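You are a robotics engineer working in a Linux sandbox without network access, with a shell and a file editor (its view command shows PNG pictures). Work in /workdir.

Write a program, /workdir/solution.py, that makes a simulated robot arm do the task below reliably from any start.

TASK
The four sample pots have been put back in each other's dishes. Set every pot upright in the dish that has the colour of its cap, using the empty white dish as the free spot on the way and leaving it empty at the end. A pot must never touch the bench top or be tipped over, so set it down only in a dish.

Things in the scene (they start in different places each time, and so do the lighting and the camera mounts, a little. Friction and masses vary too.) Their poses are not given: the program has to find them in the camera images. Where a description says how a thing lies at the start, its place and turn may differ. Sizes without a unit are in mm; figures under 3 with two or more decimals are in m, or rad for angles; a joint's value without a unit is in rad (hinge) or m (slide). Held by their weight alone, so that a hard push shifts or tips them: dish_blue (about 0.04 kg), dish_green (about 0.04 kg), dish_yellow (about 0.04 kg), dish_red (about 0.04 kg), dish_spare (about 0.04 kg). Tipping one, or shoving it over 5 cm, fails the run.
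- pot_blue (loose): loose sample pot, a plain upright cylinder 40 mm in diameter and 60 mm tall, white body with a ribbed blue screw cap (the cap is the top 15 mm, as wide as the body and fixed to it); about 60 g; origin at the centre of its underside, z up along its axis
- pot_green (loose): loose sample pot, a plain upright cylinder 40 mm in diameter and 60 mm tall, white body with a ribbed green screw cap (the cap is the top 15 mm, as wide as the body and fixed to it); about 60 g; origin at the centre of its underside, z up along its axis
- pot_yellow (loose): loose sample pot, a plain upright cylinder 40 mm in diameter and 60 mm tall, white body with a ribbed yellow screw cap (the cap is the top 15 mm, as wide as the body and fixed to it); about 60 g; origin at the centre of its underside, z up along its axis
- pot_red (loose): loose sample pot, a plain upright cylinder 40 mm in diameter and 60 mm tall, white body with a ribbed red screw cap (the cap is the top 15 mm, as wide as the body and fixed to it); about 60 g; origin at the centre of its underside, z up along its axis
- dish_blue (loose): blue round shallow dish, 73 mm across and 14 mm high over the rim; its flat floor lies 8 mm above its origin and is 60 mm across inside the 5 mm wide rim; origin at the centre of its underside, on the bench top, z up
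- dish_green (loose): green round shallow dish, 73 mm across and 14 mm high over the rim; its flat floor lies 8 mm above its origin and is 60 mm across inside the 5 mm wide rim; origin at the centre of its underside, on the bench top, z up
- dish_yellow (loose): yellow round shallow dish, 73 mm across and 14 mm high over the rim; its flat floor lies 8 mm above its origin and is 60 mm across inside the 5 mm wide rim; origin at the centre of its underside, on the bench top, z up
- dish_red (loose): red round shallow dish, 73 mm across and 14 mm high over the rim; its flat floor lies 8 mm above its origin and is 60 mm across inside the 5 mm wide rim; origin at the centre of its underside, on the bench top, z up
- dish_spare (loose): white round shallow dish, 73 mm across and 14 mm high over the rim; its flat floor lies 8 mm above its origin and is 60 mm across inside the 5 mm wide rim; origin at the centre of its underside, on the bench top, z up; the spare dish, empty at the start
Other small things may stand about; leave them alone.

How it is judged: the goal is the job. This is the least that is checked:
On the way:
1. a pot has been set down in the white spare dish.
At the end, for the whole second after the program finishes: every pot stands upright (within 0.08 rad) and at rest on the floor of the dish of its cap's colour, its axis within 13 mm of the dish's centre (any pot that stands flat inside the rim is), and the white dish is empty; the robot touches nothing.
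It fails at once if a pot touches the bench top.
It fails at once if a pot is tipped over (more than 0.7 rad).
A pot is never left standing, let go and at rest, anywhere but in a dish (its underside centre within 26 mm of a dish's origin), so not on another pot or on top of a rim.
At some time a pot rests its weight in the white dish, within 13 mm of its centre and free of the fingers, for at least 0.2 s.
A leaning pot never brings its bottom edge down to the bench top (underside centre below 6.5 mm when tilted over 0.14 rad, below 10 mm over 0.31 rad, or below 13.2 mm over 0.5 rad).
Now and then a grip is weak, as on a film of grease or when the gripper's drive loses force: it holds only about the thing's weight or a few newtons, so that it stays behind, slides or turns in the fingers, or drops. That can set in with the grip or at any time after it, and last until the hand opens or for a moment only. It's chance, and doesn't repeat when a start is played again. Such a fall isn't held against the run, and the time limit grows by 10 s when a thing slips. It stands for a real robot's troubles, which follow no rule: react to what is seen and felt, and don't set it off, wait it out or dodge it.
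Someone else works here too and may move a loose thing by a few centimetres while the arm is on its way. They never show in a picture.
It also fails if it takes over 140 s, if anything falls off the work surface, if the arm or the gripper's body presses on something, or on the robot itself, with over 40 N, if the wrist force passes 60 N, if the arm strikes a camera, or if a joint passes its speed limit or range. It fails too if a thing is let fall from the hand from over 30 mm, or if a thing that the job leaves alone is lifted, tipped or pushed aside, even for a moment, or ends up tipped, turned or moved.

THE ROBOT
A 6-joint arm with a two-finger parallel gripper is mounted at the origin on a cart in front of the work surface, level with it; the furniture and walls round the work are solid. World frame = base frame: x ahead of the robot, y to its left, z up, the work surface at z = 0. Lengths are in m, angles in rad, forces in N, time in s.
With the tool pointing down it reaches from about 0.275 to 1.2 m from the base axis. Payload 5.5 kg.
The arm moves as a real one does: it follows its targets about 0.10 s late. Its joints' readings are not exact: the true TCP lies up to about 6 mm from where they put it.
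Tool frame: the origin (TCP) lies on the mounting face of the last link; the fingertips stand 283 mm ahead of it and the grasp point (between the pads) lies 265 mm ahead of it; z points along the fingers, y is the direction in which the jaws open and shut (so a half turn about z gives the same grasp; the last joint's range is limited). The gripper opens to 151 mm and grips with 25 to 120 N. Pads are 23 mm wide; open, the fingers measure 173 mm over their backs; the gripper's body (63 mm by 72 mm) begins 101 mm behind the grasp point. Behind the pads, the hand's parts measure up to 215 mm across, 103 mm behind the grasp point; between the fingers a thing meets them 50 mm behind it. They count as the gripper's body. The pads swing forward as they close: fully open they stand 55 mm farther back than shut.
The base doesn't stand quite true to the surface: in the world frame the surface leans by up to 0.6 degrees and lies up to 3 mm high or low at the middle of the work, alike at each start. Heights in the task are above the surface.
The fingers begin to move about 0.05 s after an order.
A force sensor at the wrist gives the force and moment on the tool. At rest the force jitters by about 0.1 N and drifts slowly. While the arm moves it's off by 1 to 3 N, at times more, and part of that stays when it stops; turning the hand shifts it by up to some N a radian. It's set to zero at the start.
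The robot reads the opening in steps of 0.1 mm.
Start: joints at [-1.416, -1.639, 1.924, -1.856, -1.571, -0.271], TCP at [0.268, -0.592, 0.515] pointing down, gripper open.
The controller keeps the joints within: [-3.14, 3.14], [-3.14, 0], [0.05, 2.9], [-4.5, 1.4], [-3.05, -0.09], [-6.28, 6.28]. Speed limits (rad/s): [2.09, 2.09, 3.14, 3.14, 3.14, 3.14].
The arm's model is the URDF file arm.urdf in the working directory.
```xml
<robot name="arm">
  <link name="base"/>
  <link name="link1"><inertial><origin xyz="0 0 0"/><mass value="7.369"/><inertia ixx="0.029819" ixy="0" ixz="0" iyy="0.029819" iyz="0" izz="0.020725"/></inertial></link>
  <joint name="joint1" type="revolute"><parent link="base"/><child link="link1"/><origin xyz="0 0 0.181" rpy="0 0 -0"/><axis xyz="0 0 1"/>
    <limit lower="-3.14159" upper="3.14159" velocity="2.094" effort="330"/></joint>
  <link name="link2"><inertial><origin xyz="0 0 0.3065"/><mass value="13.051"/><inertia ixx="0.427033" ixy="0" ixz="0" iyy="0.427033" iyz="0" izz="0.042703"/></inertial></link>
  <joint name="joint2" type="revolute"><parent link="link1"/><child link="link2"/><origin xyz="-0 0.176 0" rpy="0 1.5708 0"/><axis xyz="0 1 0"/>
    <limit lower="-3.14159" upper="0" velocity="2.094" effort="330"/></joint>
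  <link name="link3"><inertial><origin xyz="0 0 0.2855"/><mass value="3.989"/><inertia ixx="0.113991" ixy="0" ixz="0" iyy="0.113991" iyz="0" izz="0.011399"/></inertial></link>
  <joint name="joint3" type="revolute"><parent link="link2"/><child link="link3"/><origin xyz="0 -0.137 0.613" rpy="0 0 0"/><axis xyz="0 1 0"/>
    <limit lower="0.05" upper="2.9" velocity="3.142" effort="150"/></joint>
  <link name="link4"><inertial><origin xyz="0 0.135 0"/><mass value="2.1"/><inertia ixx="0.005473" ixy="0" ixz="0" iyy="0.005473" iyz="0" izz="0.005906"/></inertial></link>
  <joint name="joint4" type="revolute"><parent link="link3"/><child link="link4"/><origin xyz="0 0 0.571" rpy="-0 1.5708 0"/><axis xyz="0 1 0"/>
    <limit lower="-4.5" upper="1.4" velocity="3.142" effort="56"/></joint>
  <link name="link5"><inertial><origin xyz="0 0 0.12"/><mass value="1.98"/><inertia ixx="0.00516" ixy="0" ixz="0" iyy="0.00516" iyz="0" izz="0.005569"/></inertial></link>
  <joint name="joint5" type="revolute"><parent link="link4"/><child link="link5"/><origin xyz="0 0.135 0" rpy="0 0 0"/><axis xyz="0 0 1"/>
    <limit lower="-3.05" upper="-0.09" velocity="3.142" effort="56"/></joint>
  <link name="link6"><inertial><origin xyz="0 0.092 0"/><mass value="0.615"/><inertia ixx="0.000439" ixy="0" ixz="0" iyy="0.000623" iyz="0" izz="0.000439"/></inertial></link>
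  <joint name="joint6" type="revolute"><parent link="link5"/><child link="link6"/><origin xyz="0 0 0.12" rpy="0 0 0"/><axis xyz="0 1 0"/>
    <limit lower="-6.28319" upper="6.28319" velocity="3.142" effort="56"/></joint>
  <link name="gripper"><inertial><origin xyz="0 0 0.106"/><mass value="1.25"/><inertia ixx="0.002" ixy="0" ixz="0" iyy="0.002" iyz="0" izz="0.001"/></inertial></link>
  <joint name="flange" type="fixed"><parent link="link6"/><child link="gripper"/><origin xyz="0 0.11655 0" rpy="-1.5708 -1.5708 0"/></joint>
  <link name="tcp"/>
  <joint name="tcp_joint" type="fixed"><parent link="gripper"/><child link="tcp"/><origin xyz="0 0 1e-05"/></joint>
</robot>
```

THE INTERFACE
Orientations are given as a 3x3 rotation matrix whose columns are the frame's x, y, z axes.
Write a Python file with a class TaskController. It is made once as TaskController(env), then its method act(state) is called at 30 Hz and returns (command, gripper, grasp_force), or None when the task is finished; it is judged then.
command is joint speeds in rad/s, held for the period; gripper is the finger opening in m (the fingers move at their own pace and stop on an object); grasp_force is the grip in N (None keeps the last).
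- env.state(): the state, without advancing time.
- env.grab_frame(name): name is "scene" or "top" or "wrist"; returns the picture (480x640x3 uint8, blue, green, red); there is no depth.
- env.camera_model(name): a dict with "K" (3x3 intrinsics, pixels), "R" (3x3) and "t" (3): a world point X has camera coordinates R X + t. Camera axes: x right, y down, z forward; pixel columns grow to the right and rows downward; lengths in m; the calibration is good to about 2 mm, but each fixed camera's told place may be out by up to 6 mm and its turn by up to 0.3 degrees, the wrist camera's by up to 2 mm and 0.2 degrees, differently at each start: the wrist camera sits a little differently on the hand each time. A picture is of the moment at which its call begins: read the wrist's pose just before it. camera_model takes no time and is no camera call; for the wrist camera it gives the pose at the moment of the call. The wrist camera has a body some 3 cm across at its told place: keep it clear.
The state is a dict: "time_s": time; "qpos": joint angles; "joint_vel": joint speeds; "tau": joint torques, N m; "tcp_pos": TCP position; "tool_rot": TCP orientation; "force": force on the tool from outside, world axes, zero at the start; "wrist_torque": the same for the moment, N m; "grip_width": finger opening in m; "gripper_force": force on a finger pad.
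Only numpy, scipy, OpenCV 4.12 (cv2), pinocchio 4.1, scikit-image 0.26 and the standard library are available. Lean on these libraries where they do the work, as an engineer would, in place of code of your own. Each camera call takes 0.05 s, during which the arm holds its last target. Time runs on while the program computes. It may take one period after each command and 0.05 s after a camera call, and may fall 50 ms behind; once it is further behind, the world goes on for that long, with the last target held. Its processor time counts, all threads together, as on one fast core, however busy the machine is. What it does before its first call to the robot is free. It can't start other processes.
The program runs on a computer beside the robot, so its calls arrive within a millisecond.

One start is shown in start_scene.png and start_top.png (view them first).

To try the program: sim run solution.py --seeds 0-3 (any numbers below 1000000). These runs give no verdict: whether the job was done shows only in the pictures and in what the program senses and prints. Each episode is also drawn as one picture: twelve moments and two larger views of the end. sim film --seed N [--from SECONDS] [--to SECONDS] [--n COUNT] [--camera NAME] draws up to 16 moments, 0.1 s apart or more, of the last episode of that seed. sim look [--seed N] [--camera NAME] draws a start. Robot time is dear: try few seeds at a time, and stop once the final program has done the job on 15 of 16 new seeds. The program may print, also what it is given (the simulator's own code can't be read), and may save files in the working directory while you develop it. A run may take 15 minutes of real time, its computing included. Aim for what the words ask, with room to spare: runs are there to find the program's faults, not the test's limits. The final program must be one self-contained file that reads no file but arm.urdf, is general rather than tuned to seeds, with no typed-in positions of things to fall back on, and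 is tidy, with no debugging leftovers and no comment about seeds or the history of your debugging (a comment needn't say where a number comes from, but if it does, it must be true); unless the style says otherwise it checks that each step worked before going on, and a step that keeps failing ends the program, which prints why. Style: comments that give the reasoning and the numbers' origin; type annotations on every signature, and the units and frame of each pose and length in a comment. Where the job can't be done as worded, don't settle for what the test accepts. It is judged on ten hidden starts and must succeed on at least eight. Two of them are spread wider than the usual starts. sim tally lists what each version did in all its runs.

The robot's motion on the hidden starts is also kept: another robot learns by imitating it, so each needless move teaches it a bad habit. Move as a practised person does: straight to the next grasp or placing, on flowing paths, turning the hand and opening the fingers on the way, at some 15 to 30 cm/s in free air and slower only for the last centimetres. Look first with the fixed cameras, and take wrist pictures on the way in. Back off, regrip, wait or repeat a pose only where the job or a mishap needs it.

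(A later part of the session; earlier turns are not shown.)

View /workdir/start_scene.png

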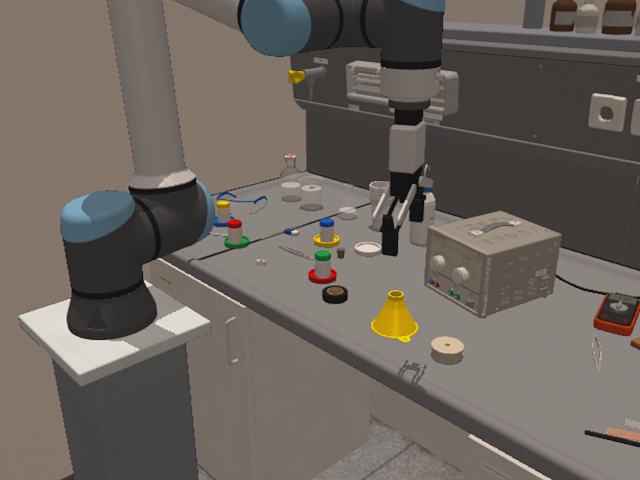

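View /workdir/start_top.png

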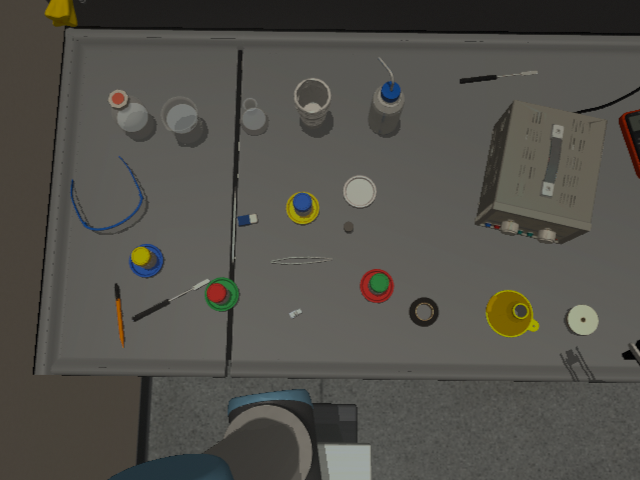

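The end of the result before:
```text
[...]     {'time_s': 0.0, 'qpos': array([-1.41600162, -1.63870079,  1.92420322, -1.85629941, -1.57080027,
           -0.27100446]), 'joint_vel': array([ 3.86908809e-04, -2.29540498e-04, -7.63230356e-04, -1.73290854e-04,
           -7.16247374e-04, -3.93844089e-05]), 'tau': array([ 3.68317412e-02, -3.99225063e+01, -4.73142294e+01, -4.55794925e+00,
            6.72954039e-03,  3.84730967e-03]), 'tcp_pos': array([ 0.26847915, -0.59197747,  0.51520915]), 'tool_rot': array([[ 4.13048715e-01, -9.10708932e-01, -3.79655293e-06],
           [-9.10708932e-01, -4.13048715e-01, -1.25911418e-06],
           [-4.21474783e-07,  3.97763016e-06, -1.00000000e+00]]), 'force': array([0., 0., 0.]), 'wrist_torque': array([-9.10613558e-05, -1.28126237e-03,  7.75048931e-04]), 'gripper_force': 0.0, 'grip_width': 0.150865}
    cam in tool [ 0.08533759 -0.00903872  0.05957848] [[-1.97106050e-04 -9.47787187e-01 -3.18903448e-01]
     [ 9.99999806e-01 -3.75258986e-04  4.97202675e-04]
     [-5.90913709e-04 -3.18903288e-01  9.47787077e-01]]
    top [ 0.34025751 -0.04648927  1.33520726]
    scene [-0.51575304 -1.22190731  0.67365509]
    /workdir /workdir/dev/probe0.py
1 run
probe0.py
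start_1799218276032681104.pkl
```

```bash
cd /workdir; mkdir -p dev/top; time (for s in $(seq 10 69); do f=$(sim look --seed $s --camera top | awk '{print $2}'); mv $f dev/top/$s.png; done); python -c "
import cv2,numpy as np,glob
im=np.array([cv2.imread(f) for f in sorted(glob.glob('dev/top/*.png'))])
sat=(im.max(3).astype(int)-im.min(3))
idx=sat.argmax(0)
o=np.take_along_axis(im,idx[None,:,:,None],0)[0]
cv2.imwrite('/tmp/a.png',cv2.resize(o,None,fx=2,fy=2))
t=[i[60:380,40:560] for i in im[:20]]
cv2.imwrite('/tmp/m.png',np.vstack([np.hstack(t[k*4:k*4+4]) for k in range(5)]))"
```

View /tmp/a.png

View /tmp/m.png

```text

real	1m51.924s
user	0m1.487s
sys	0m0.400s
```

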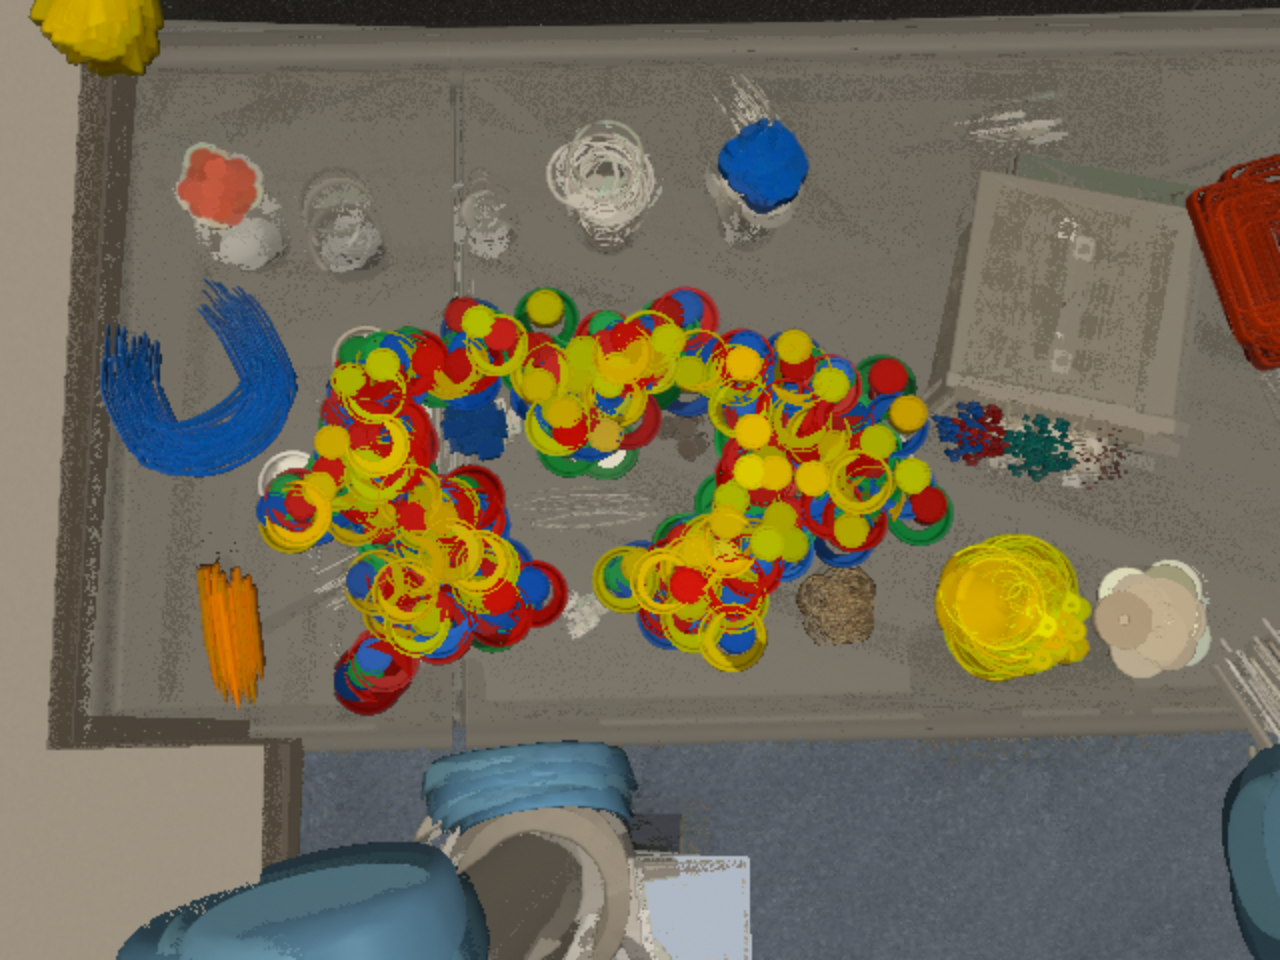

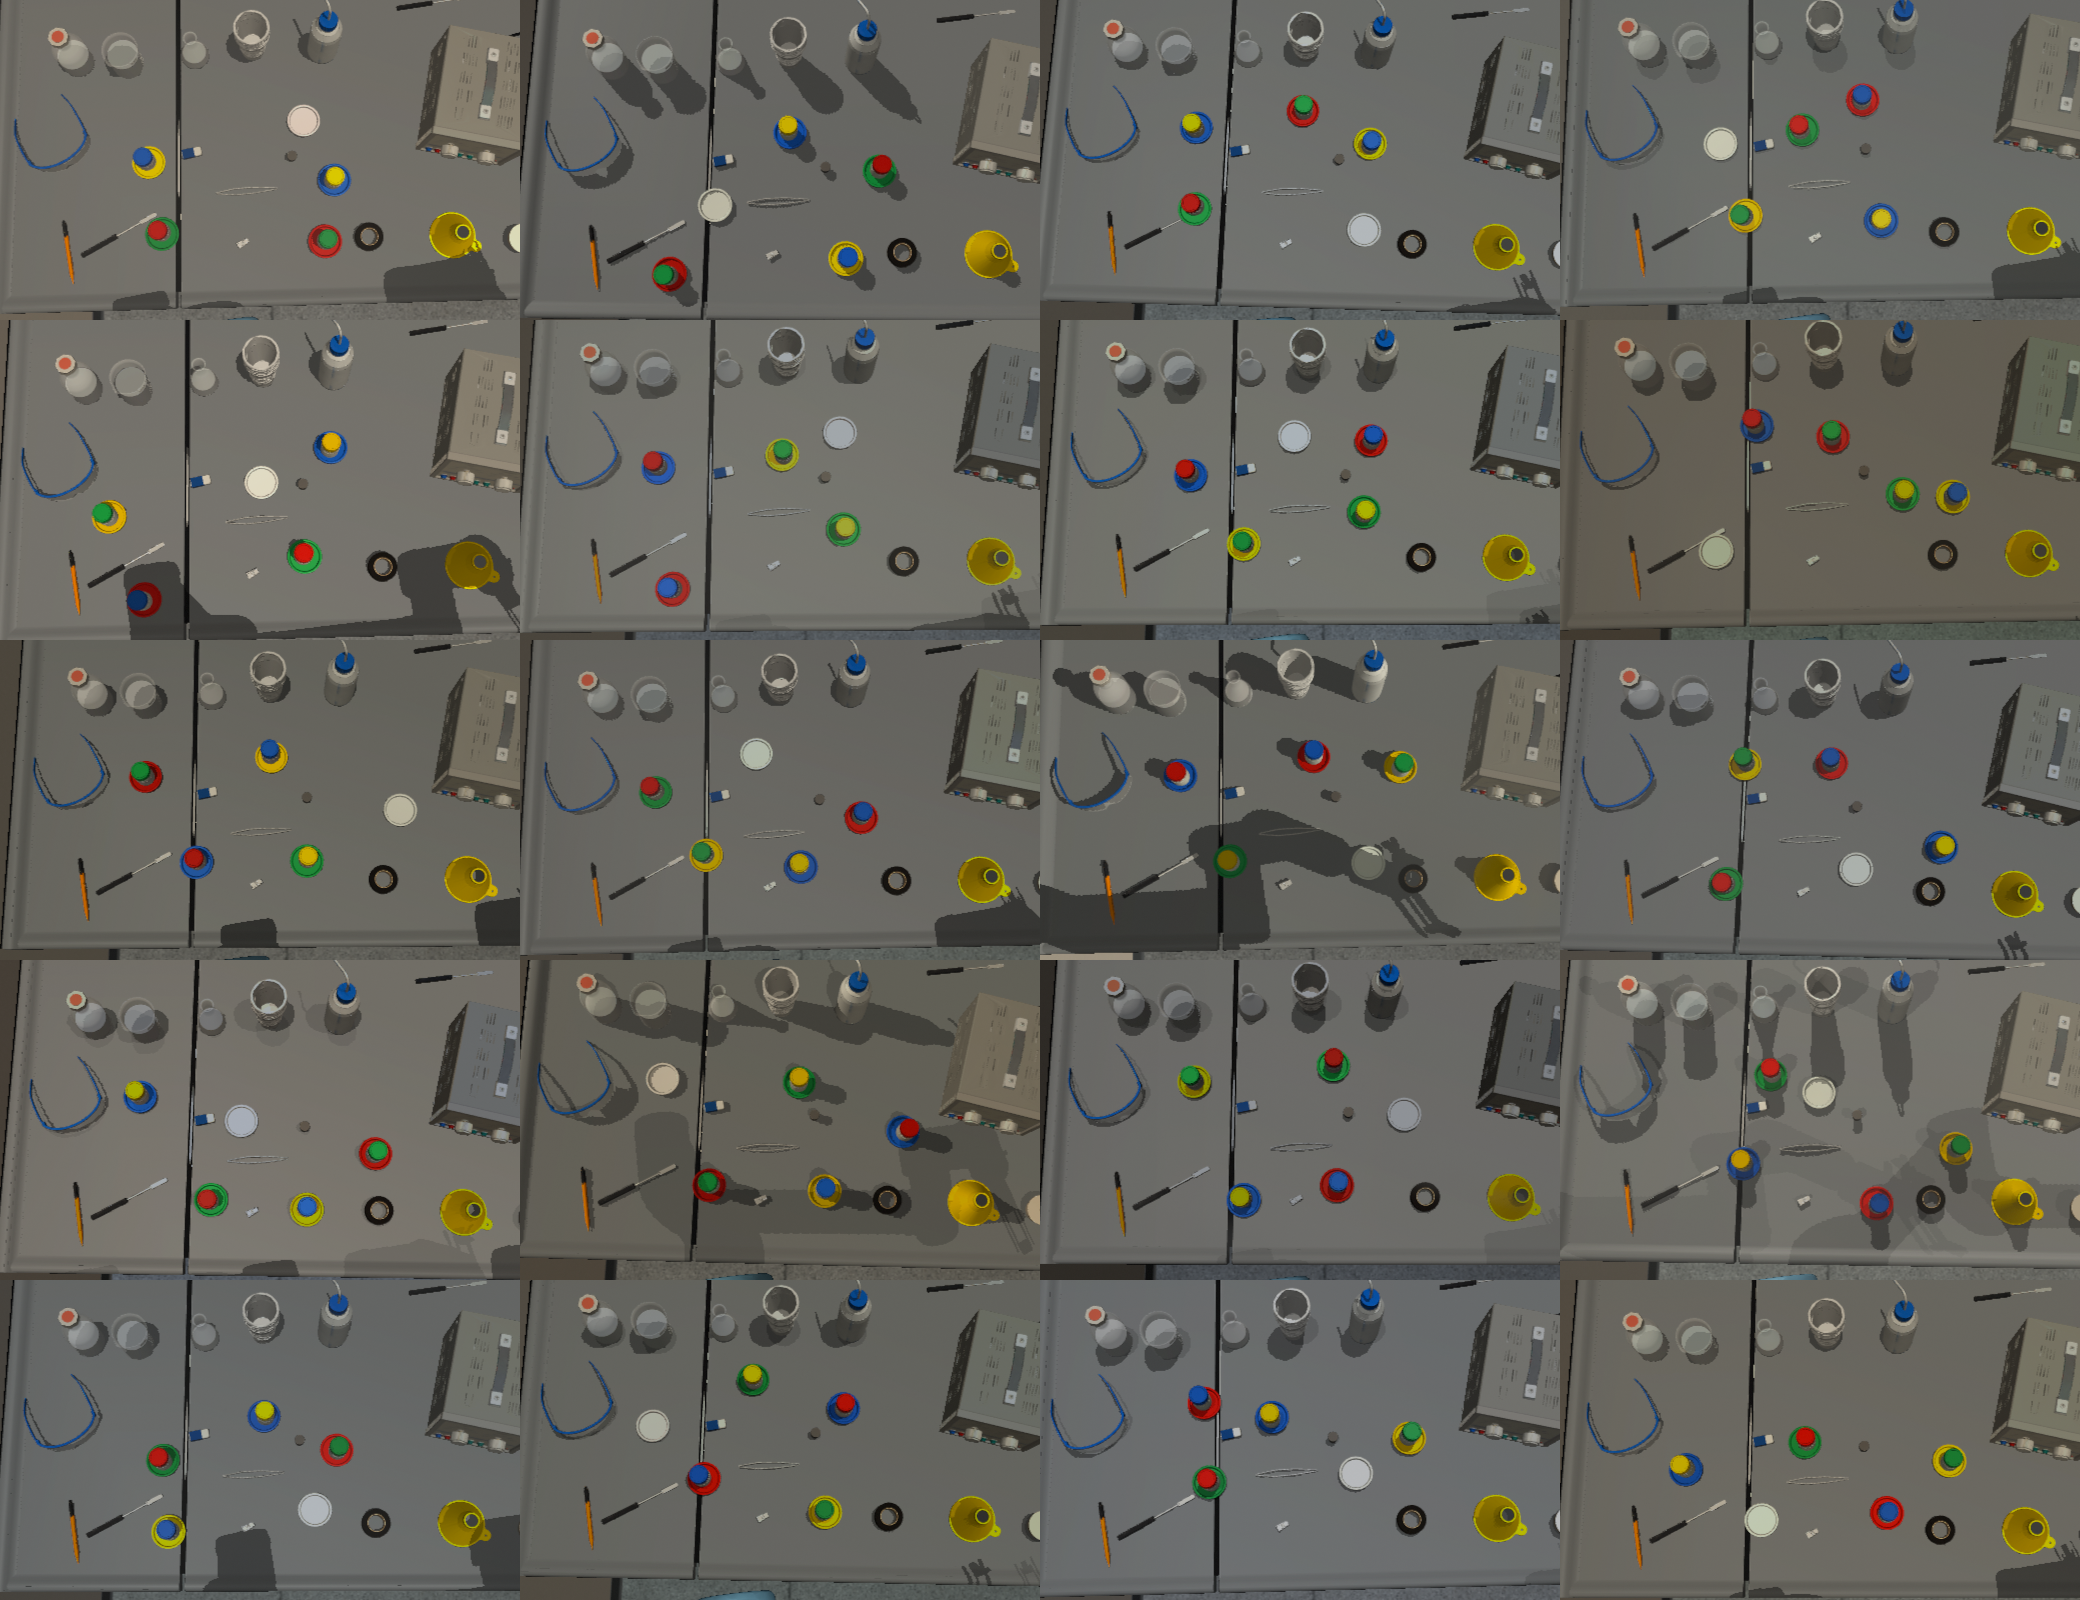

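```bash
cd /workdir; cat > dev/probe1.py <<'E'
import numpy as np, pickle, time, cv2, pinocchio as pin
from scipy.spatial.transform import Rotation as Rot
DT=1/30
def back(c,uv,z):
    o=-c['R'].T@c['t'];d=c['R'].T@np.linalg.solve(c['K'],[*uv,1]);return o+d*(z-o[2])/d[2]
class TaskController:
    def __init__(s, env):
        s.env=env; s.m=pin.buildModelFromUrdf('arm.urdf'); s.d=s.m.createData(); s.f=s.m.getFrameId('tcp')
        s.g=s.run(); s.log=[]; s.pics=[]; s.w=0.08
    def ik(s,p,yaw,q):
        R=Rot.from_euler('xz',[np.pi,yaw]).as_matrix(); p=p-R[:,2]*0.265
        for i in range(4):
            J=pin.computeFrameJacobian(s.m,s.d,q,s.f,pin.LOCAL_WORLD_ALIGNED); pin.framesForwardKinematics(s.m,s.d,q);M=s.d.oMf[s.f]
            q=q+np.linalg.solve(J,np.r_[p-M.translation,pin.log3(R@M.rotation.T)])
        return q
    def pic(s,tag):
        st=s.env.state();c=s.env.camera_model('wrist');im=s.env.grab_frame('wrist');s.pics.append((tag,st,c,im));return c,im
    def go(s,p,yaw=0,T=None,pics=(),stop=None):
        p=np.array(p,float);p0=s.p.copy();y0=s.yaw
        T=T or max(.6,np.linalg.norm(p-p0)/.16);n=int(T/DT)
        for i in range(1,n+1):
            u=i/n;u=u if stop else u**3*(10-15*u+6*u*u)
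            if stop and stop():return
            if i in pics:s.pic('mv')
            s.p=p0+(p-p0)*u;s.yaw=y0+(yaw-y0)*u
            q=s.ik(s.p,s.yaw,s.q);v=(q-s.q)/DT;s.q=q
            yield v
    def wait(s,n):
        for i in range(n):yield np.zeros(6)
    def run(s):
        st=s.st;s.q=st['qpos'].copy();s.p=st['tcp_pos']+st['tool_rot'][:,2]*.265;s.yaw=np.arctan2(st['tool_rot'][1,0],st['tool_rot'][0,0])
        c=s.env.camera_model('top')
        pot=back(c,(386,211),.068);dish=back(c,(356,304),.014)
        yield from s.go([*pot[:2],.25],pics=(50,70,71,72,90));yield from s.wait(8);s.pic('hi')
        yield from s.go([*pot[:2],.12]);yield from s.wait(8);cw,im=s.pic('lo')
        h=cv2.cvtColor(im,cv2.COLOR_BGR2HSV);m=cv2.inRange(h,(20,120,80),(35,255,255));m[:,:250]=0;m[:,420:]=0;m[:150]=0
        cs=max(cv2.findContours(m,0,1)[0],key=cv2.contourArea);x,y,w,hh=cv2.boundingRect(cs)
        new=back(cw,(x+w/2-.5,y+hh/2-.5),.062);print(pot,new);dish+=new-pot;pot=new
        yield from s.go([*pot[:2],.085]);s.pic('lo2')
        yield from s.go([*pot[:2],.046]);yield from s.wait(5);s.pic('at')
        s.w=0.0;yield from s.wait(30);s.pic('closed')
        yield from s.go([*pot[:2],.13]);s.pic('lifted')
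        yield from s.go([*dish[:2],.13],pics=(20,30));yield from s.wait(5);s.pic('over')
        yield from s.go([*dish[:2],.085]);s.pic('over2')
        yield from s.go([*dish[:2],.058]);yield from s.wait(5);s.pic('over3')
        f0=s.st['force'][2]
        yield from s.go([*dish[:2],.036],T=1.1,stop=lambda:s.st['force'][2]-f0>3)
        yield from s.wait(12);s.pic('down')
        s.w=.08;yield from s.wait(20);s.pic('open')
        yield from s.go([*dish[:2],.12]);s.pic('up')
        for n in ['top','scene']:s.pics.append((n,s.st,s.env.camera_model(n),s.env.grab_frame(n)))
        pickle.dump((s.log,s.pics),open('dev/p1.pkl','wb'))
    def act(s, st):
        s.st=st
        v=next(s.g,None)
        if v is None:return None
        s.log.append((st,s.p.copy(),s.q.copy(),s.w))
        return v,s.w,40
E
sim run dev/probe1.py --seeds 0
python -c "
import pickle,cv2,numpy as np
log,pics=pickle.load(open('dev/p1.pkl','rb'))
t=[]
for tag,st,c,im in pics:
    im=im.copy();cv2.putText(im,tag,(5,25),0,1,(0,0,255),2);t.append(im)
t=t[3:];t+=[t[0]*0]*(16-len(t))
cv2.imwrite('/tmp/m.png',np.vstack([np.hstack(t[k*4:k*4+4]) for k in range(4)]))
for st,p,q,w in log[::1]:
  if st['time_s']<3.6 and st['time_s']>1.5 or st['time_s']>7.5:
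    g=st['tcp_pos']+st['tool_rot'][:,2]*.265
    print('%.3f'%st['time_s'],np.round(p*1e3,1),np.round(g*1e3,1),np.round(st['joint_vel'][0],3),np.round(st['force'],1),w,round(st['grip_width']*1e3,1),round(st['gripper_force'],1))
" > /tmp/o.txt; awk 'NR<60 && NR%1==0 || NR>=60 && NR%2==0' /tmp/o.txt
```

View /tmp/m.png

```text
seed 0: ran (14.98 s)
  peaks (forces smoothed over 0.04 s; joint_speed as a share of its limit): {'wrist_N': 29.7, 'joint_speed': 0.27}
  printed:
    [ 0.61516894 -0.18328925  0.068     ] [ 0.61499294 -0.18118198  0.062     ]
seed 0 drawn, picture: /workdir/pics/film_2_0.png
1 run
1.533 [ 422.4 -410.6  250.1] [ 398.7 -438.9  250.2] 0.465 [-3.7  1.1 -0.9] 0.08 79.9 0.0
1.567 [ 428.8 -402.9  250.1] [ 404.9 -431.5  250.2] 0.475 [-3.7 -0.   0.1] 0.08 79.9 0.0
1.600 [ 435.3 -395.3  250.1] [ 411.3 -424.1  250.2] 0.483 [-2.5  1.4  0.8] 0.08 79.9 0.0
1.633 [ 441.8 -387.6  250.1] [ 417.7 -416.5  250.1] 0.49 [-2.3 -0.1  1.8] 0.08 79.9 0.0
1.717 [ 448.3 -380.   250.1] [ 430.8 -400.8  250.2] 0.282 [-2.2  2.1 -0.1] 0.08 79.9 0.0
1.750 [ 454.8 -372.3  250.1] [ 434.6 -396.3  250.2] 0.329 [-4.6 -0.7 -0.5] 0.08 79.9 0.0
1.783 [ 461.3 -364.7  250.1] [ 439.2 -390.9  250.1] 0.397 [-6.7 -0.8 -0.8] 0.08 79.9 0.0
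1.817 [ 467.7 -357.1  250.1] [ 444.6 -384.6  250.1] 0.447 [-4.4 -0.7 -1.3] 0.08 79.9 0.0
1.850 [ 474.1 -349.6  250.1] [ 450.6 -377.7  250.1] 0.478 [-2.5 -1.5 -0.9] 0.08 79.9 0.0
1.883 [ 480.5 -342.1  250.1] [ 456.7 -370.4  250.1] 0.495 [-2.7 -1.  -0.6] 0.08 79.9 0.0
1.917 [ 486.7 -334.7  250.1] [ 463.  -363.   250.1] 0.504 [-1.8 -0.6  0.8] 0.08 79.9 0.0
1.950 [ 492.9 -327.4  250.1] [ 469.4 -355.6  250.1] 0.508 [-1.1 -0.6 -1.1] 0.08 79.9 0.0
1.983 [ 499.1 -320.1  250.1] [ 475.7 -348.1  250.1] 0.507 [-3.6 -1.1  0.2] 0.08 79.9 0.0
2.017 [ 505.1 -313.   250.1] [ 482.  -340.7  250.1] 0.505 [-3.3 -0.9  0.2] 0.08 79.9 0.0
2.050 [ 511.1 -306.   250.1] [ 488.2 -333.3  250.1] 0.501 [-1.2  0.   0.5] 0.08 79.9 0.0
2.083 [ 516.9 -299.1  250.1] [ 494.4 -326.   250.1] 0.495 [-4.1 -0.6 -0.2] 0.08 79.9 0.0
2.117 [ 522.6 -292.4  250.1] [ 500.5 -318.8  250.1] 0.487 [-4.8 -1.1  1.6] 0.08 79.9 0.0
2.150 [ 528.2 -285.8  250.1] [ 506.5 -311.7  250.1] 0.48 [-5.   0.6 -0.8] 0.08 79.9 0.0
2.183 [ 533.6 -279.4  250. ] [ 512.4 -304.8  250.1] 0.471 [-5.6 -0.3 -1. ] 0.08 79.9 0.0
2.217 [ 538.9 -273.1  250. ] [ 518.2 -297.9  250.1] 0.462 [-5.8 -2.   0.6] 0.08 79.9 0.0
2.250 [ 544.1 -267.1  250. ] [ 523.9 -291.2  250.1] 0.451 [-3.1 -0.9  1.6] 0.08 79.9 0.0
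2.283 [ 549.1 -261.2  250. ] [ 529.4 -284.7  250.1] 0.44 [-2.7  1.1  0.8] 0.08 79.9 0.0
2.317 [ 554.  -255.4  250. ] [ 534.8 -278.3  250.1] 0.427 [-4.9  1.3  2.6] 0.08 79.9 0.0
2.350 [ 558.6 -249.9  250. ] [ 540.1 -272.1  250. ] 0.415 [-4.  -0.6 -0.9] 0.08 79.9 0.0
2.433 [ 563.1 -244.6  250. ] [ 550.4 -259.8  250.1] 0.224 [-3.8 -0.4 -1.1] 0.08 79.9 0.0
2.517 [ 567.4 -239.5  250. ] [ 556.4 -252.6  250.1] 0.149 [-6.  -2.3 -0.5] 0.08 79.9 0.0
2.600 [ 571.6 -234.7  250. ] [ 561.2 -246.9  250. ] 0.129 [-5.8 -2.8 -0.2] 0.08 79.9 0.0
2.633 [ 575.5 -230.   250. ] [ 563.2 -244.6  250. ] 0.187 [-6.1 -3.3 -0.2] 0.08 79.9 0.0
2.667 [ 579.3 -225.6  250. ] [ 565.9 -241.4  250. ] 0.241 [-5.7 -2.4 -0.4] 0.08 79.9 0.0
2.700 [ 582.8 -221.4  250. ] [ 569.2 -237.6  250. ] 0.271 [-5.5 -1.  -1.3] 0.08 79.9 0.0
2.733 [ 586.2 -217.4  250. ] [ 572.8 -233.4  250. ] 0.282 [-3.9 -0.6 -2. ] 0.08 79.9 0.0
2.767 [ 589.4 -213.7  250. ] [ 576.4 -229.1  250.1] 0.281 [-3.3  0.5 -1.6] 0.08 79.9 0.0
2.800 [ 592.3 -210.2  250. ] [ 580.  -224.9  250. ] 0.273 [-3.6 -1.3 -1.6] 0.08 79.9 0.0
2.833 [ 595.1 -207.   250. ] [ 583.4 -220.8  250.1] 0.261 [-4.4 -0.2  0. ] 0.08 79.9 0.0
2.867 [ 597.7 -203.9  250. ] [ 586.7 -216.9  250. ] 0.246 [-4.5 -2.3  0.3] 0.08 79.9 0.0
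2.900 [ 600.  -201.2  250. ] [ 589.8 -213.3  250. ] 0.231 [-4.1 -2.2  0.5] 0.08 79.9 0.0
2.933 [ 602.2 -198.6  250. ] [ 592.7 -209.8  250. ] 0.215 [-4.5 -0.6  0.2] 0.08 79.9 0.0
2.967 [ 604.2 -196.3  250. ] [ 595.4 -206.6  250. ] 0.2 [-4.2 -0.9  0.8] 0.08 79.9 0.0
3.000 [ 605.9 -194.2  250. ] [ 598.  -203.6  250. ] 0.184 [-5.7 -3.2  0.5] 0.08 79.9 0.0
3.033 [ 607.5 -192.3  250. ] [ 600.3 -200.9  250. ] 0.169 [-4.2 -2.3  1.6] 0.08 79.9 0.0
3.067 [ 609.  -190.6  250. ] [ 602.4 -198.4  250. ] 0.154 [-4.7 -0.8  0.2] 0.08 79.9 0.0
3.100 [ 610.2 -189.1  250. ] [ 604.3 -196.1  250. ] 0.139 [-4.  -0.5  0.4] 0.08 79.9 0.0
3.133 [ 611.3 -187.9  250. ] [ 606.1 -194.   250. ] 0.124 [-5.1 -1.7 -0.2] 0.08 79.9 0.0
3.167 [ 612.2 -186.8  250. ] [ 607.6 -192.2  250. ] 0.11 [-5.4 -1.8 -0.8] 0.08 79.9 0.0
3.250 [ 613.  -185.9  250. ] [ 610.4 -188.9  250. ] 0.051 [-4.9 -2.   0.3] 0.08 79.9 0.0
3.283 [ 613.6 -185.1  250. ] [ 611.  -188.1  250. ] 0.051 [-5.1 -2.3  0.1] 0.08 79.9 0.0
3.317 [ 614.1 -184.5  250. ] [ 611.7 -187.3  250. ] 0.052 [-4.8 -3.1 -0.2] 0.08 79.9 0.0
3.350 [ 614.5 -184.1  250. ] [ 612.4 -186.5  250. ] 0.049 [-5.5 -2.7  0.1] 0.08 79.9 0.0
3.383 [ 614.8 -183.8  250. ] [ 613.  -185.8  250. ] 0.045 [-5.4 -2.1 -0.4] 0.08 79.9 0.0
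3.417 [ 615.  -183.5  250. ] [ 613.6 -185.1  250. ] 0.037 [-6.  -2.   0.3] 0.08 79.9 0.0
3.450 [ 615.1 -183.4  250. ] [ 614.1 -184.6  250. ] 0.031 [-5.6 -1.9  0.4] 0.08 79.9 0.0
3.483 [ 615.1 -183.3  250. ] [ 614.4 -184.2  250. ] 0.023 [-5.4 -1.3 -0.1] 0.08 79.9 0.0
3.517 [ 615.2 -183.3  250. ] [ 614.7 -183.8  250. ] 0.017 [-5.2 -1.5 -0.3] 0.08 79.9 0.0
3.550 [ 615.2 -183.3  250. ] [ 614.9 -183.6  250. ] 0.011 [-5.3 -2.  -0.3] 0.08 79.9 0.0
3.583 [ 615.2 -183.3  250. ] [ 615.  -183.5  250. ] 0.007 [-5.5 -1.9 -0.1] 0.08 79.9 0.0
7.567 [ 615.  -181.2   47. ] [ 615.3 -181.4   46.4] -0.001 [-4.7 -1.9  3.6] 0.0 38.5 40.8
7.600 [ 615.  -181.2   49. ] [ 615.3 -181.4   46.4] 0.0 [-4.3 -2.2  1.8] 0.0 38.5 40.8
7.633 [ 615.  -181.2   52.4] [ 615.2 -181.3   46.5] -0.001 [-5.3 -1.8 -1.5] 0.0 38.5 40.5
7.667 [ 615.  -181.2   57.3] [ 614.9 -181.1   47. ] -0.0 [-5.6 -1.7 -2.7] 0.0 38.5 40.5
7.700 [ 615.  -181.2   63.6] [ 614.7 -181.    48.4] -0.001 [-5.3 -1.4 -3.3] 0.0 38.5 40.5
7.767 [ 615.  -181.2   79.3] [ 614.5 -180.9   54.8] 0.0 [-6.  -1.3 -2.8] 0.0 38.5 40.5
7.833 [ 615.  -181.2   96.7] [ 614.5 -180.9   66.2] 0.0 [-4.9 -1.  -2.3] 0.0 38.5 40.5
7.900 [ 615.  -181.2  112.4] [ 614.7 -181.    81.5] 0.0 [-5.2 -0.3  0.1] 0.0 38.5 40.5
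7.967 [ 615.  -181.2  123.6] [ 615.  -181.2   98. ] 0.001 [-5.4 -1.7  0.6] 0.0 38.5 40.5
8.033 [ 615.  -181.2  129. ] [ 615.3 -181.4  112.7] 0.0 [-5.3 -2.7  0.5] 0.0 38.5 40.5
8.100 [ 615.  -181.2  130. ] [ 615.5 -181.5  123. ] 0.0 [-5.2 -1.9  2.2] 0.0 38.5 40.6
8.217 [ 614.7 -181.1  130. ] [ 615.4 -181.4  129.6] -0.001 [-5.6 -1.8  0.3] 0.0 38.5 40.6
8.283 [ 612.8 -180.5  130. ] [ 615.1 -181.3  130. ] -0.002 [-5.  -2.1 -0.6] 0.0 38.5 40.6
8.350 [ 608.4 -179.1  130. ] [ 614.2 -181.   130. ] -0.009 [-5.1 -3.  -0. ] 0.0 38.5 40.6
8.417 [ 600.7 -176.6  130. ] [ 611.7 -180.2  130. ] -0.024 [-4.5 -2.5 -0.1] 0.0 38.5 40.6
8.483 [ 589.8 -173.1  130. ] [ 606.5 -178.5  129.9] -0.043 [-4.1 -2.9  0.2] 0.0 38.5 40.6
8.550 [ 575.8 -168.6  130. ] [ 598.5 -176.   130. ] -0.066 [-3.2 -3.1 -1. ] 0.0 38.5 40.6
8.617 [ 559.3 -163.3  130. ] [ 587.2 -172.4  130. ] -0.09 [-3.4 -4.3 -1.7] 0.0 38.5 40.6
8.683 [ 540.9 -157.5  130. ] [ 573.1 -167.9  130.1] -0.115 [-3.8 -3.6 -1.8] 0.0 38.5 40.6
8.750 [ 521.6 -151.3  130. ] [ 556.5 -162.6  130.2] -0.138 [-2.3 -1.7  0.2] 0.0 38.5 40.6
8.817 [ 502.3 -145.1  130. ] [ 538.2 -156.8  130.2] -0.158 [-4.5 -1.6 -2.4] 0.0 38.5 40.6
8.933 [ 484.  -139.3  130. ] [ 513.1 -148.5  130.1] -0.121 [-5.3 -2.7  0.1] 0.0 38.5 40.6
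9.000 [ 467.5 -134.   130. ] [ 498.6 -144.1  130.3] -0.162 [-4.5 -4.   1.1] 0.0 38.5 40.6
9.067 [ 453.5 -129.5  130. ] [ 482.  -138.8  130.2] -0.175 [-6.9 -2.9  0.1] 0.0 38.5 40.6
9.133 [ 442.5 -126.   130. ] [ 466.3 -133.7  130.2] -0.167 [-5.5 -2.6  0.6] 0.0 38.5 40.6
9.200 [ 434.9 -123.5  130. ] [ 452.9 -129.3  130.1] -0.145 [-6.2 -3.  -1.3] 0.0 38.5 40.6
9.317 [ 430.4 -122.1  130. ] [ 439.4 -124.9  130.1] -0.069 [-5.  -2.1 -0.9] 0.0 38.5 40.6
9.383 [ 428.6 -121.5  130. ] [ 434.4 -123.4  130.1] -0.059 [-5.8 -2.2 -0.1] 0.0 38.5 40.6
9.450 [ 428.3 -121.4  130. ] [ 430.8 -122.2  130. ] -0.036 [-6.1 -1.7 -0.1] 0.0 38.5 40.6
9.517 [ 428.3 -121.4  130. ] [ 429.  -121.6  130. ] -0.014 [-5.8 -1.8 -1. ] 0.0 38.5 40.6
9.583 [ 428.3 -121.4  130. ] [ 428.5 -121.5  130. ] -0.004 [-5.1 -2.1 -0.6] 0.0 38.5 40.6
9.650 [ 428.3 -121.4  129.9] [ 428.3 -121.4  130. ] -0.001 [-5.1 -2.4 -0.6] 0.0 38.5 40.6
9.767 [ 428.3 -121.4  128.4] [ 428.3 -121.4  129.9] -0.0 [-5.3 -2.2 -0.5] 0.0 38.5 40.6
9.833 [ 428.3 -121.4  123.9] [ 428.3 -121.4  129.5] -0.001 [-5.1 -2.1  0.3] 0.0 38.5 40.6
9.900 [ 428.3 -121.4  116.6] [ 428.4 -121.5  127.2] 0.0 [-6.  -1.7  0.5] 0.0 38.5 40.5
9.967 [ 428.3 -121.4  107.5] [ 428.5 -121.6  122.4] 0.0 [-6.9 -1.5 -0.3] 0.0 38.5 40.6
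10.033 [ 428.3 -121.4   98.4] [ 428.5 -121.6  115. ] -0.001 [-4.9 -0.  -1.2] 0.0 38.5 40.6
10.100 [ 428.3 -121.4   91.1] [ 428.4 -121.5  106.4] 0.001 [-4.2 -1.9 -0.5] 0.0 38.5 40.6
10.167 [ 428.3 -121.4   86.6] [ 428.3 -121.4   97.9] -0.0 [-5.8 -0.6 -1.7] 0.0 38.5 40.6
10.233 [ 428.3 -121.4   85.1] [ 428.2 -121.3   91.2] -0.0 [-6.6 -1.1 -1.5] 0.0 38.5 40.6
10.300 [ 428.3 -121.4   85. ] [ 428.  -121.2   87. ] 0.001 [-5.1 -2.4 -1.2] 0.0 38.5 40.6
10.417 [ 428.3 -121.4   84. ] [ 428.1 -121.3   85. ] 0.0 [-5.3 -1.8 -0.3] 0.0 38.5 40.6
10.483 [ 428.3 -121.4   81.4] [ 428.2 -121.4   84.6] 0.001 [-5.  -1.9  0.1] 0.0 38.5 40.6
10.550 [ 428.3 -121.4   76.9] [ 428.3 -121.5   83.3] -0.0 [-5.  -2.1  0.6] 0.0 38.5 40.6
10.617 [ 428.3 -121.4   71.5] [ 428.4 -121.5   80.4] -0.0 [-4.7 -2.7  0.3] 0.0 38.5 40.6
10.683 [ 428.3 -121.4   66.1] [ 428.4 -121.5   76. ] -0.001 [-4.5 -2.4  1.4] 0.0 38.5 40.6
10.750 [ 428.3 -121.4   61.6] [ 428.3 -121.5   70.8] -0.0 [-5.4 -3.2  0.5] 0.0 38.5 40.6
10.817 [ 428.3 -121.4   59. ] [ 428.2 -121.4   65.7] -0.0 [-5.7 -3.3 -0.8] 0.0 38.5 40.6
10.883 [ 428.3 -121.4   58. ] [ 428.1 -121.3   61.7] -0.0 [-5.3 -2.2 -0.7] 0.0 38.5 40.6
10.950 [ 428.3 -121.4   58. ] [ 428.1 -121.3   59.2] -0.0 [-4.7 -2.3 -1.4] 0.0 38.5 40.6
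11.017 [ 428.3 -121.4   58. ] [ 428.1 -121.3   58.3] 0.001 [-5.  -2.1 -0.9] 0.0 38.5 40.6
11.083 [ 428.3 -121.4   58. ] [ 428.2 -121.3   58. ] 0.0 [-5.2 -2.1 -1. ] 0.0 38.5 40.6
11.200 [ 428.3 -121.4   56.7] [ 428.2 -121.4   57.9] 0.0 [-5.4 -1.8 -0.6] 0.0 38.5 40.6
11.267 [ 428.3 -121.4   55.3] [ 428.3 -121.4   57.5] 0.0 [-5.5 -2.1 -0.2] 0.0 38.5 40.6
11.333 [ 428.3 -121.4   54. ] [ 428.3 -121.4   56.4] -0.001 [-5.8 -2.2 -0.8] 0.0 38.5 40.6
11.400 [ 428.3 -121.4   52.7] [ 428.3 -121.4   55.1] 0.001 [-5.4 -2.2 -0.8] 0.0 38.5 40.6
11.467 [ 428.3 -121.4   51.3] [ 428.2 -121.4   53.8] 0.0 [-5.3 -2.2 -1.3] 0.0 38.5 40.6
11.533 [ 428.3 -121.4   50. ] [ 428.2 -121.4   52.5] -0.0 [-5.4 -2.2 -0.7] 0.0 38.5 40.6
11.600 [ 428.3 -121.4   48.7] [ 428.2 -121.4   51.1] -0.0 [-5.5 -1.9 -0.4] 0.0 38.5 40.6
11.667 [ 428.3 -121.4   47.3] [ 428.2 -121.4   49.8] 0.0 [-5.4 -2.4 -0.1] 0.0 38.5 40.6
11.733 [ 428.3 -121.4   46. ] [ 428.2 -121.4   48.5] 0.0 [-4.5 -2.5 -0.2] 0.0 38.5 40.6
11.800 [ 428.3 -121.4   46. ] [ 428.6 -121.7   47.6] 0.001 [-9.3  1.1 25.6] 0.0 38.5 43.3
11.867 [ 428.3 -121.4   46. ] [ 429.3 -122.2   47.5] 0.0 [-10.    1.3  28.4] 0.0 38.5 43.6
11.933 [ 428.3 -121.4   46. ] [ 429.6 -122.4   47.5] 0.001 [-9.3  1.4 28.6] 0.0 38.5 43.7
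12.000 [ 428.3 -121.4   46. ] [ 429.6 -122.4   47.5] 0.0 [-9.7  1.7 28.8] 0.0 38.5 43.7
12.067 [ 428.3 -121.4   46. ] [ 429.6 -122.4   47.5] 0.0 [-9.8  1.8 28.9] 0.0 38.5 43.7
12.133 [ 428.3 -121.4   46. ] [ 429.6 -122.4   47.5] -0.0 [-10.    1.8  28.8] 0.0 38.5 43.7
12.250 [ 428.3 -121.4   46. ] [ 429.6 -122.4   47.5] -0.0 [-9.8  1.9 28.8] 0.08 38.5 43.7
12.317 [ 428.3 -121.4   46. ] [ 429.  -122.    46.8] -0.001 [-5.1 -1.4 -0.6] 0.08 44.8 0.0
12.383 [ 428.3 -121.4   46. ] [ 428.4 -121.5   46.2] -0.001 [-5.5 -1.6  0.1] 0.08 55.5 0.0
12.450 [ 428.3 -121.4   46. ] [ 428.3 -121.4   46. ] -0.0 [-5.4 -1.9  0.4] 0.08 66.1 0.0
12.517 [ 428.3 -121.4   46. ] [ 428.3 -121.4   46. ] -0.0 [-5.2 -1.8  0.2] 0.08 76.8 0.0
12.583 [ 428.3 -121.4   46. ] [ 428.3 -121.4   46. ] 0.0 [-5.1 -1.9  0.2] 0.08 79.9 0.0
12.650 [ 428.3 -121.4   46. ] [ 428.3 -121.4   46. ] -0.001 [-5.1 -1.9  0.2] 0.08 79.9 0.0
12.717 [ 428.3 -121.4   46. ] [ 428.3 -121.4   46. ] 0.0 [-5.2 -1.8  0. ] 0.08 79.9 0.0
12.783 [ 428.3 -121.4   46. ] [ 428.3 -121.4   46. ] -0.0 [-5.2 -1.9  0.2] 0.08 79.9 0.0
12.850 [ 428.3 -121.4   46. ] [ 428.3 -121.4   46. ] 0.0 [-5.2 -1.9  0.2] 0.08 79.9 0.0
12.967 [ 428.3 -121.4   46.9] [ 428.3 -121.4   46. ] -0.001 [-5.1 -2.   0.2] 0.08 79.9 0.0
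13.033 [ 428.3 -121.4   51.7] [ 428.2 -121.4   46.2] -0.001 [-5.  -2.1 -0.4] 0.08 79.9 0.0
13.100 [ 428.3 -121.4   61.5] [ 428.1 -121.3   48.2] -0.0 [-4.8 -1.2 -1.9] 0.08 79.9 0.0
13.167 [ 428.3 -121.4   75.4] [ 427.9 -121.1   53.9] -0.0 [-5.7 -2.1 -1.4] 0.08 79.9 0.0
13.233 [ 428.3 -121.4   90.6] [ 427.9 -121.1   64. ] 0.0 [-5.2 -1.7 -2.3] 0.08 79.9 0.0
13.300 [ 428.3 -121.4  104.5] [ 428.1 -121.3   77.4] 0.001 [-3.6 -2.  -1.5] 0.08 79.9 0.0
13.367 [ 428.3 -121.4  114.3] [ 428.4 -121.5   91.9] 0.001 [-4.8 -1.4 -0.6] 0.08 79.9 0.0
13.433 [ 428.3 -121.4  119.1] [ 428.6 -121.7  104.8] 0.001 [-6.  -1.3  2.7] 0.08 79.9 0.0
13.500 [ 428.3 -121.4  120. ] [ 428.8 -121.8  113.8] 0.0 [-5.9 -1.4  1.5] 0.08 79.9 0.0
```

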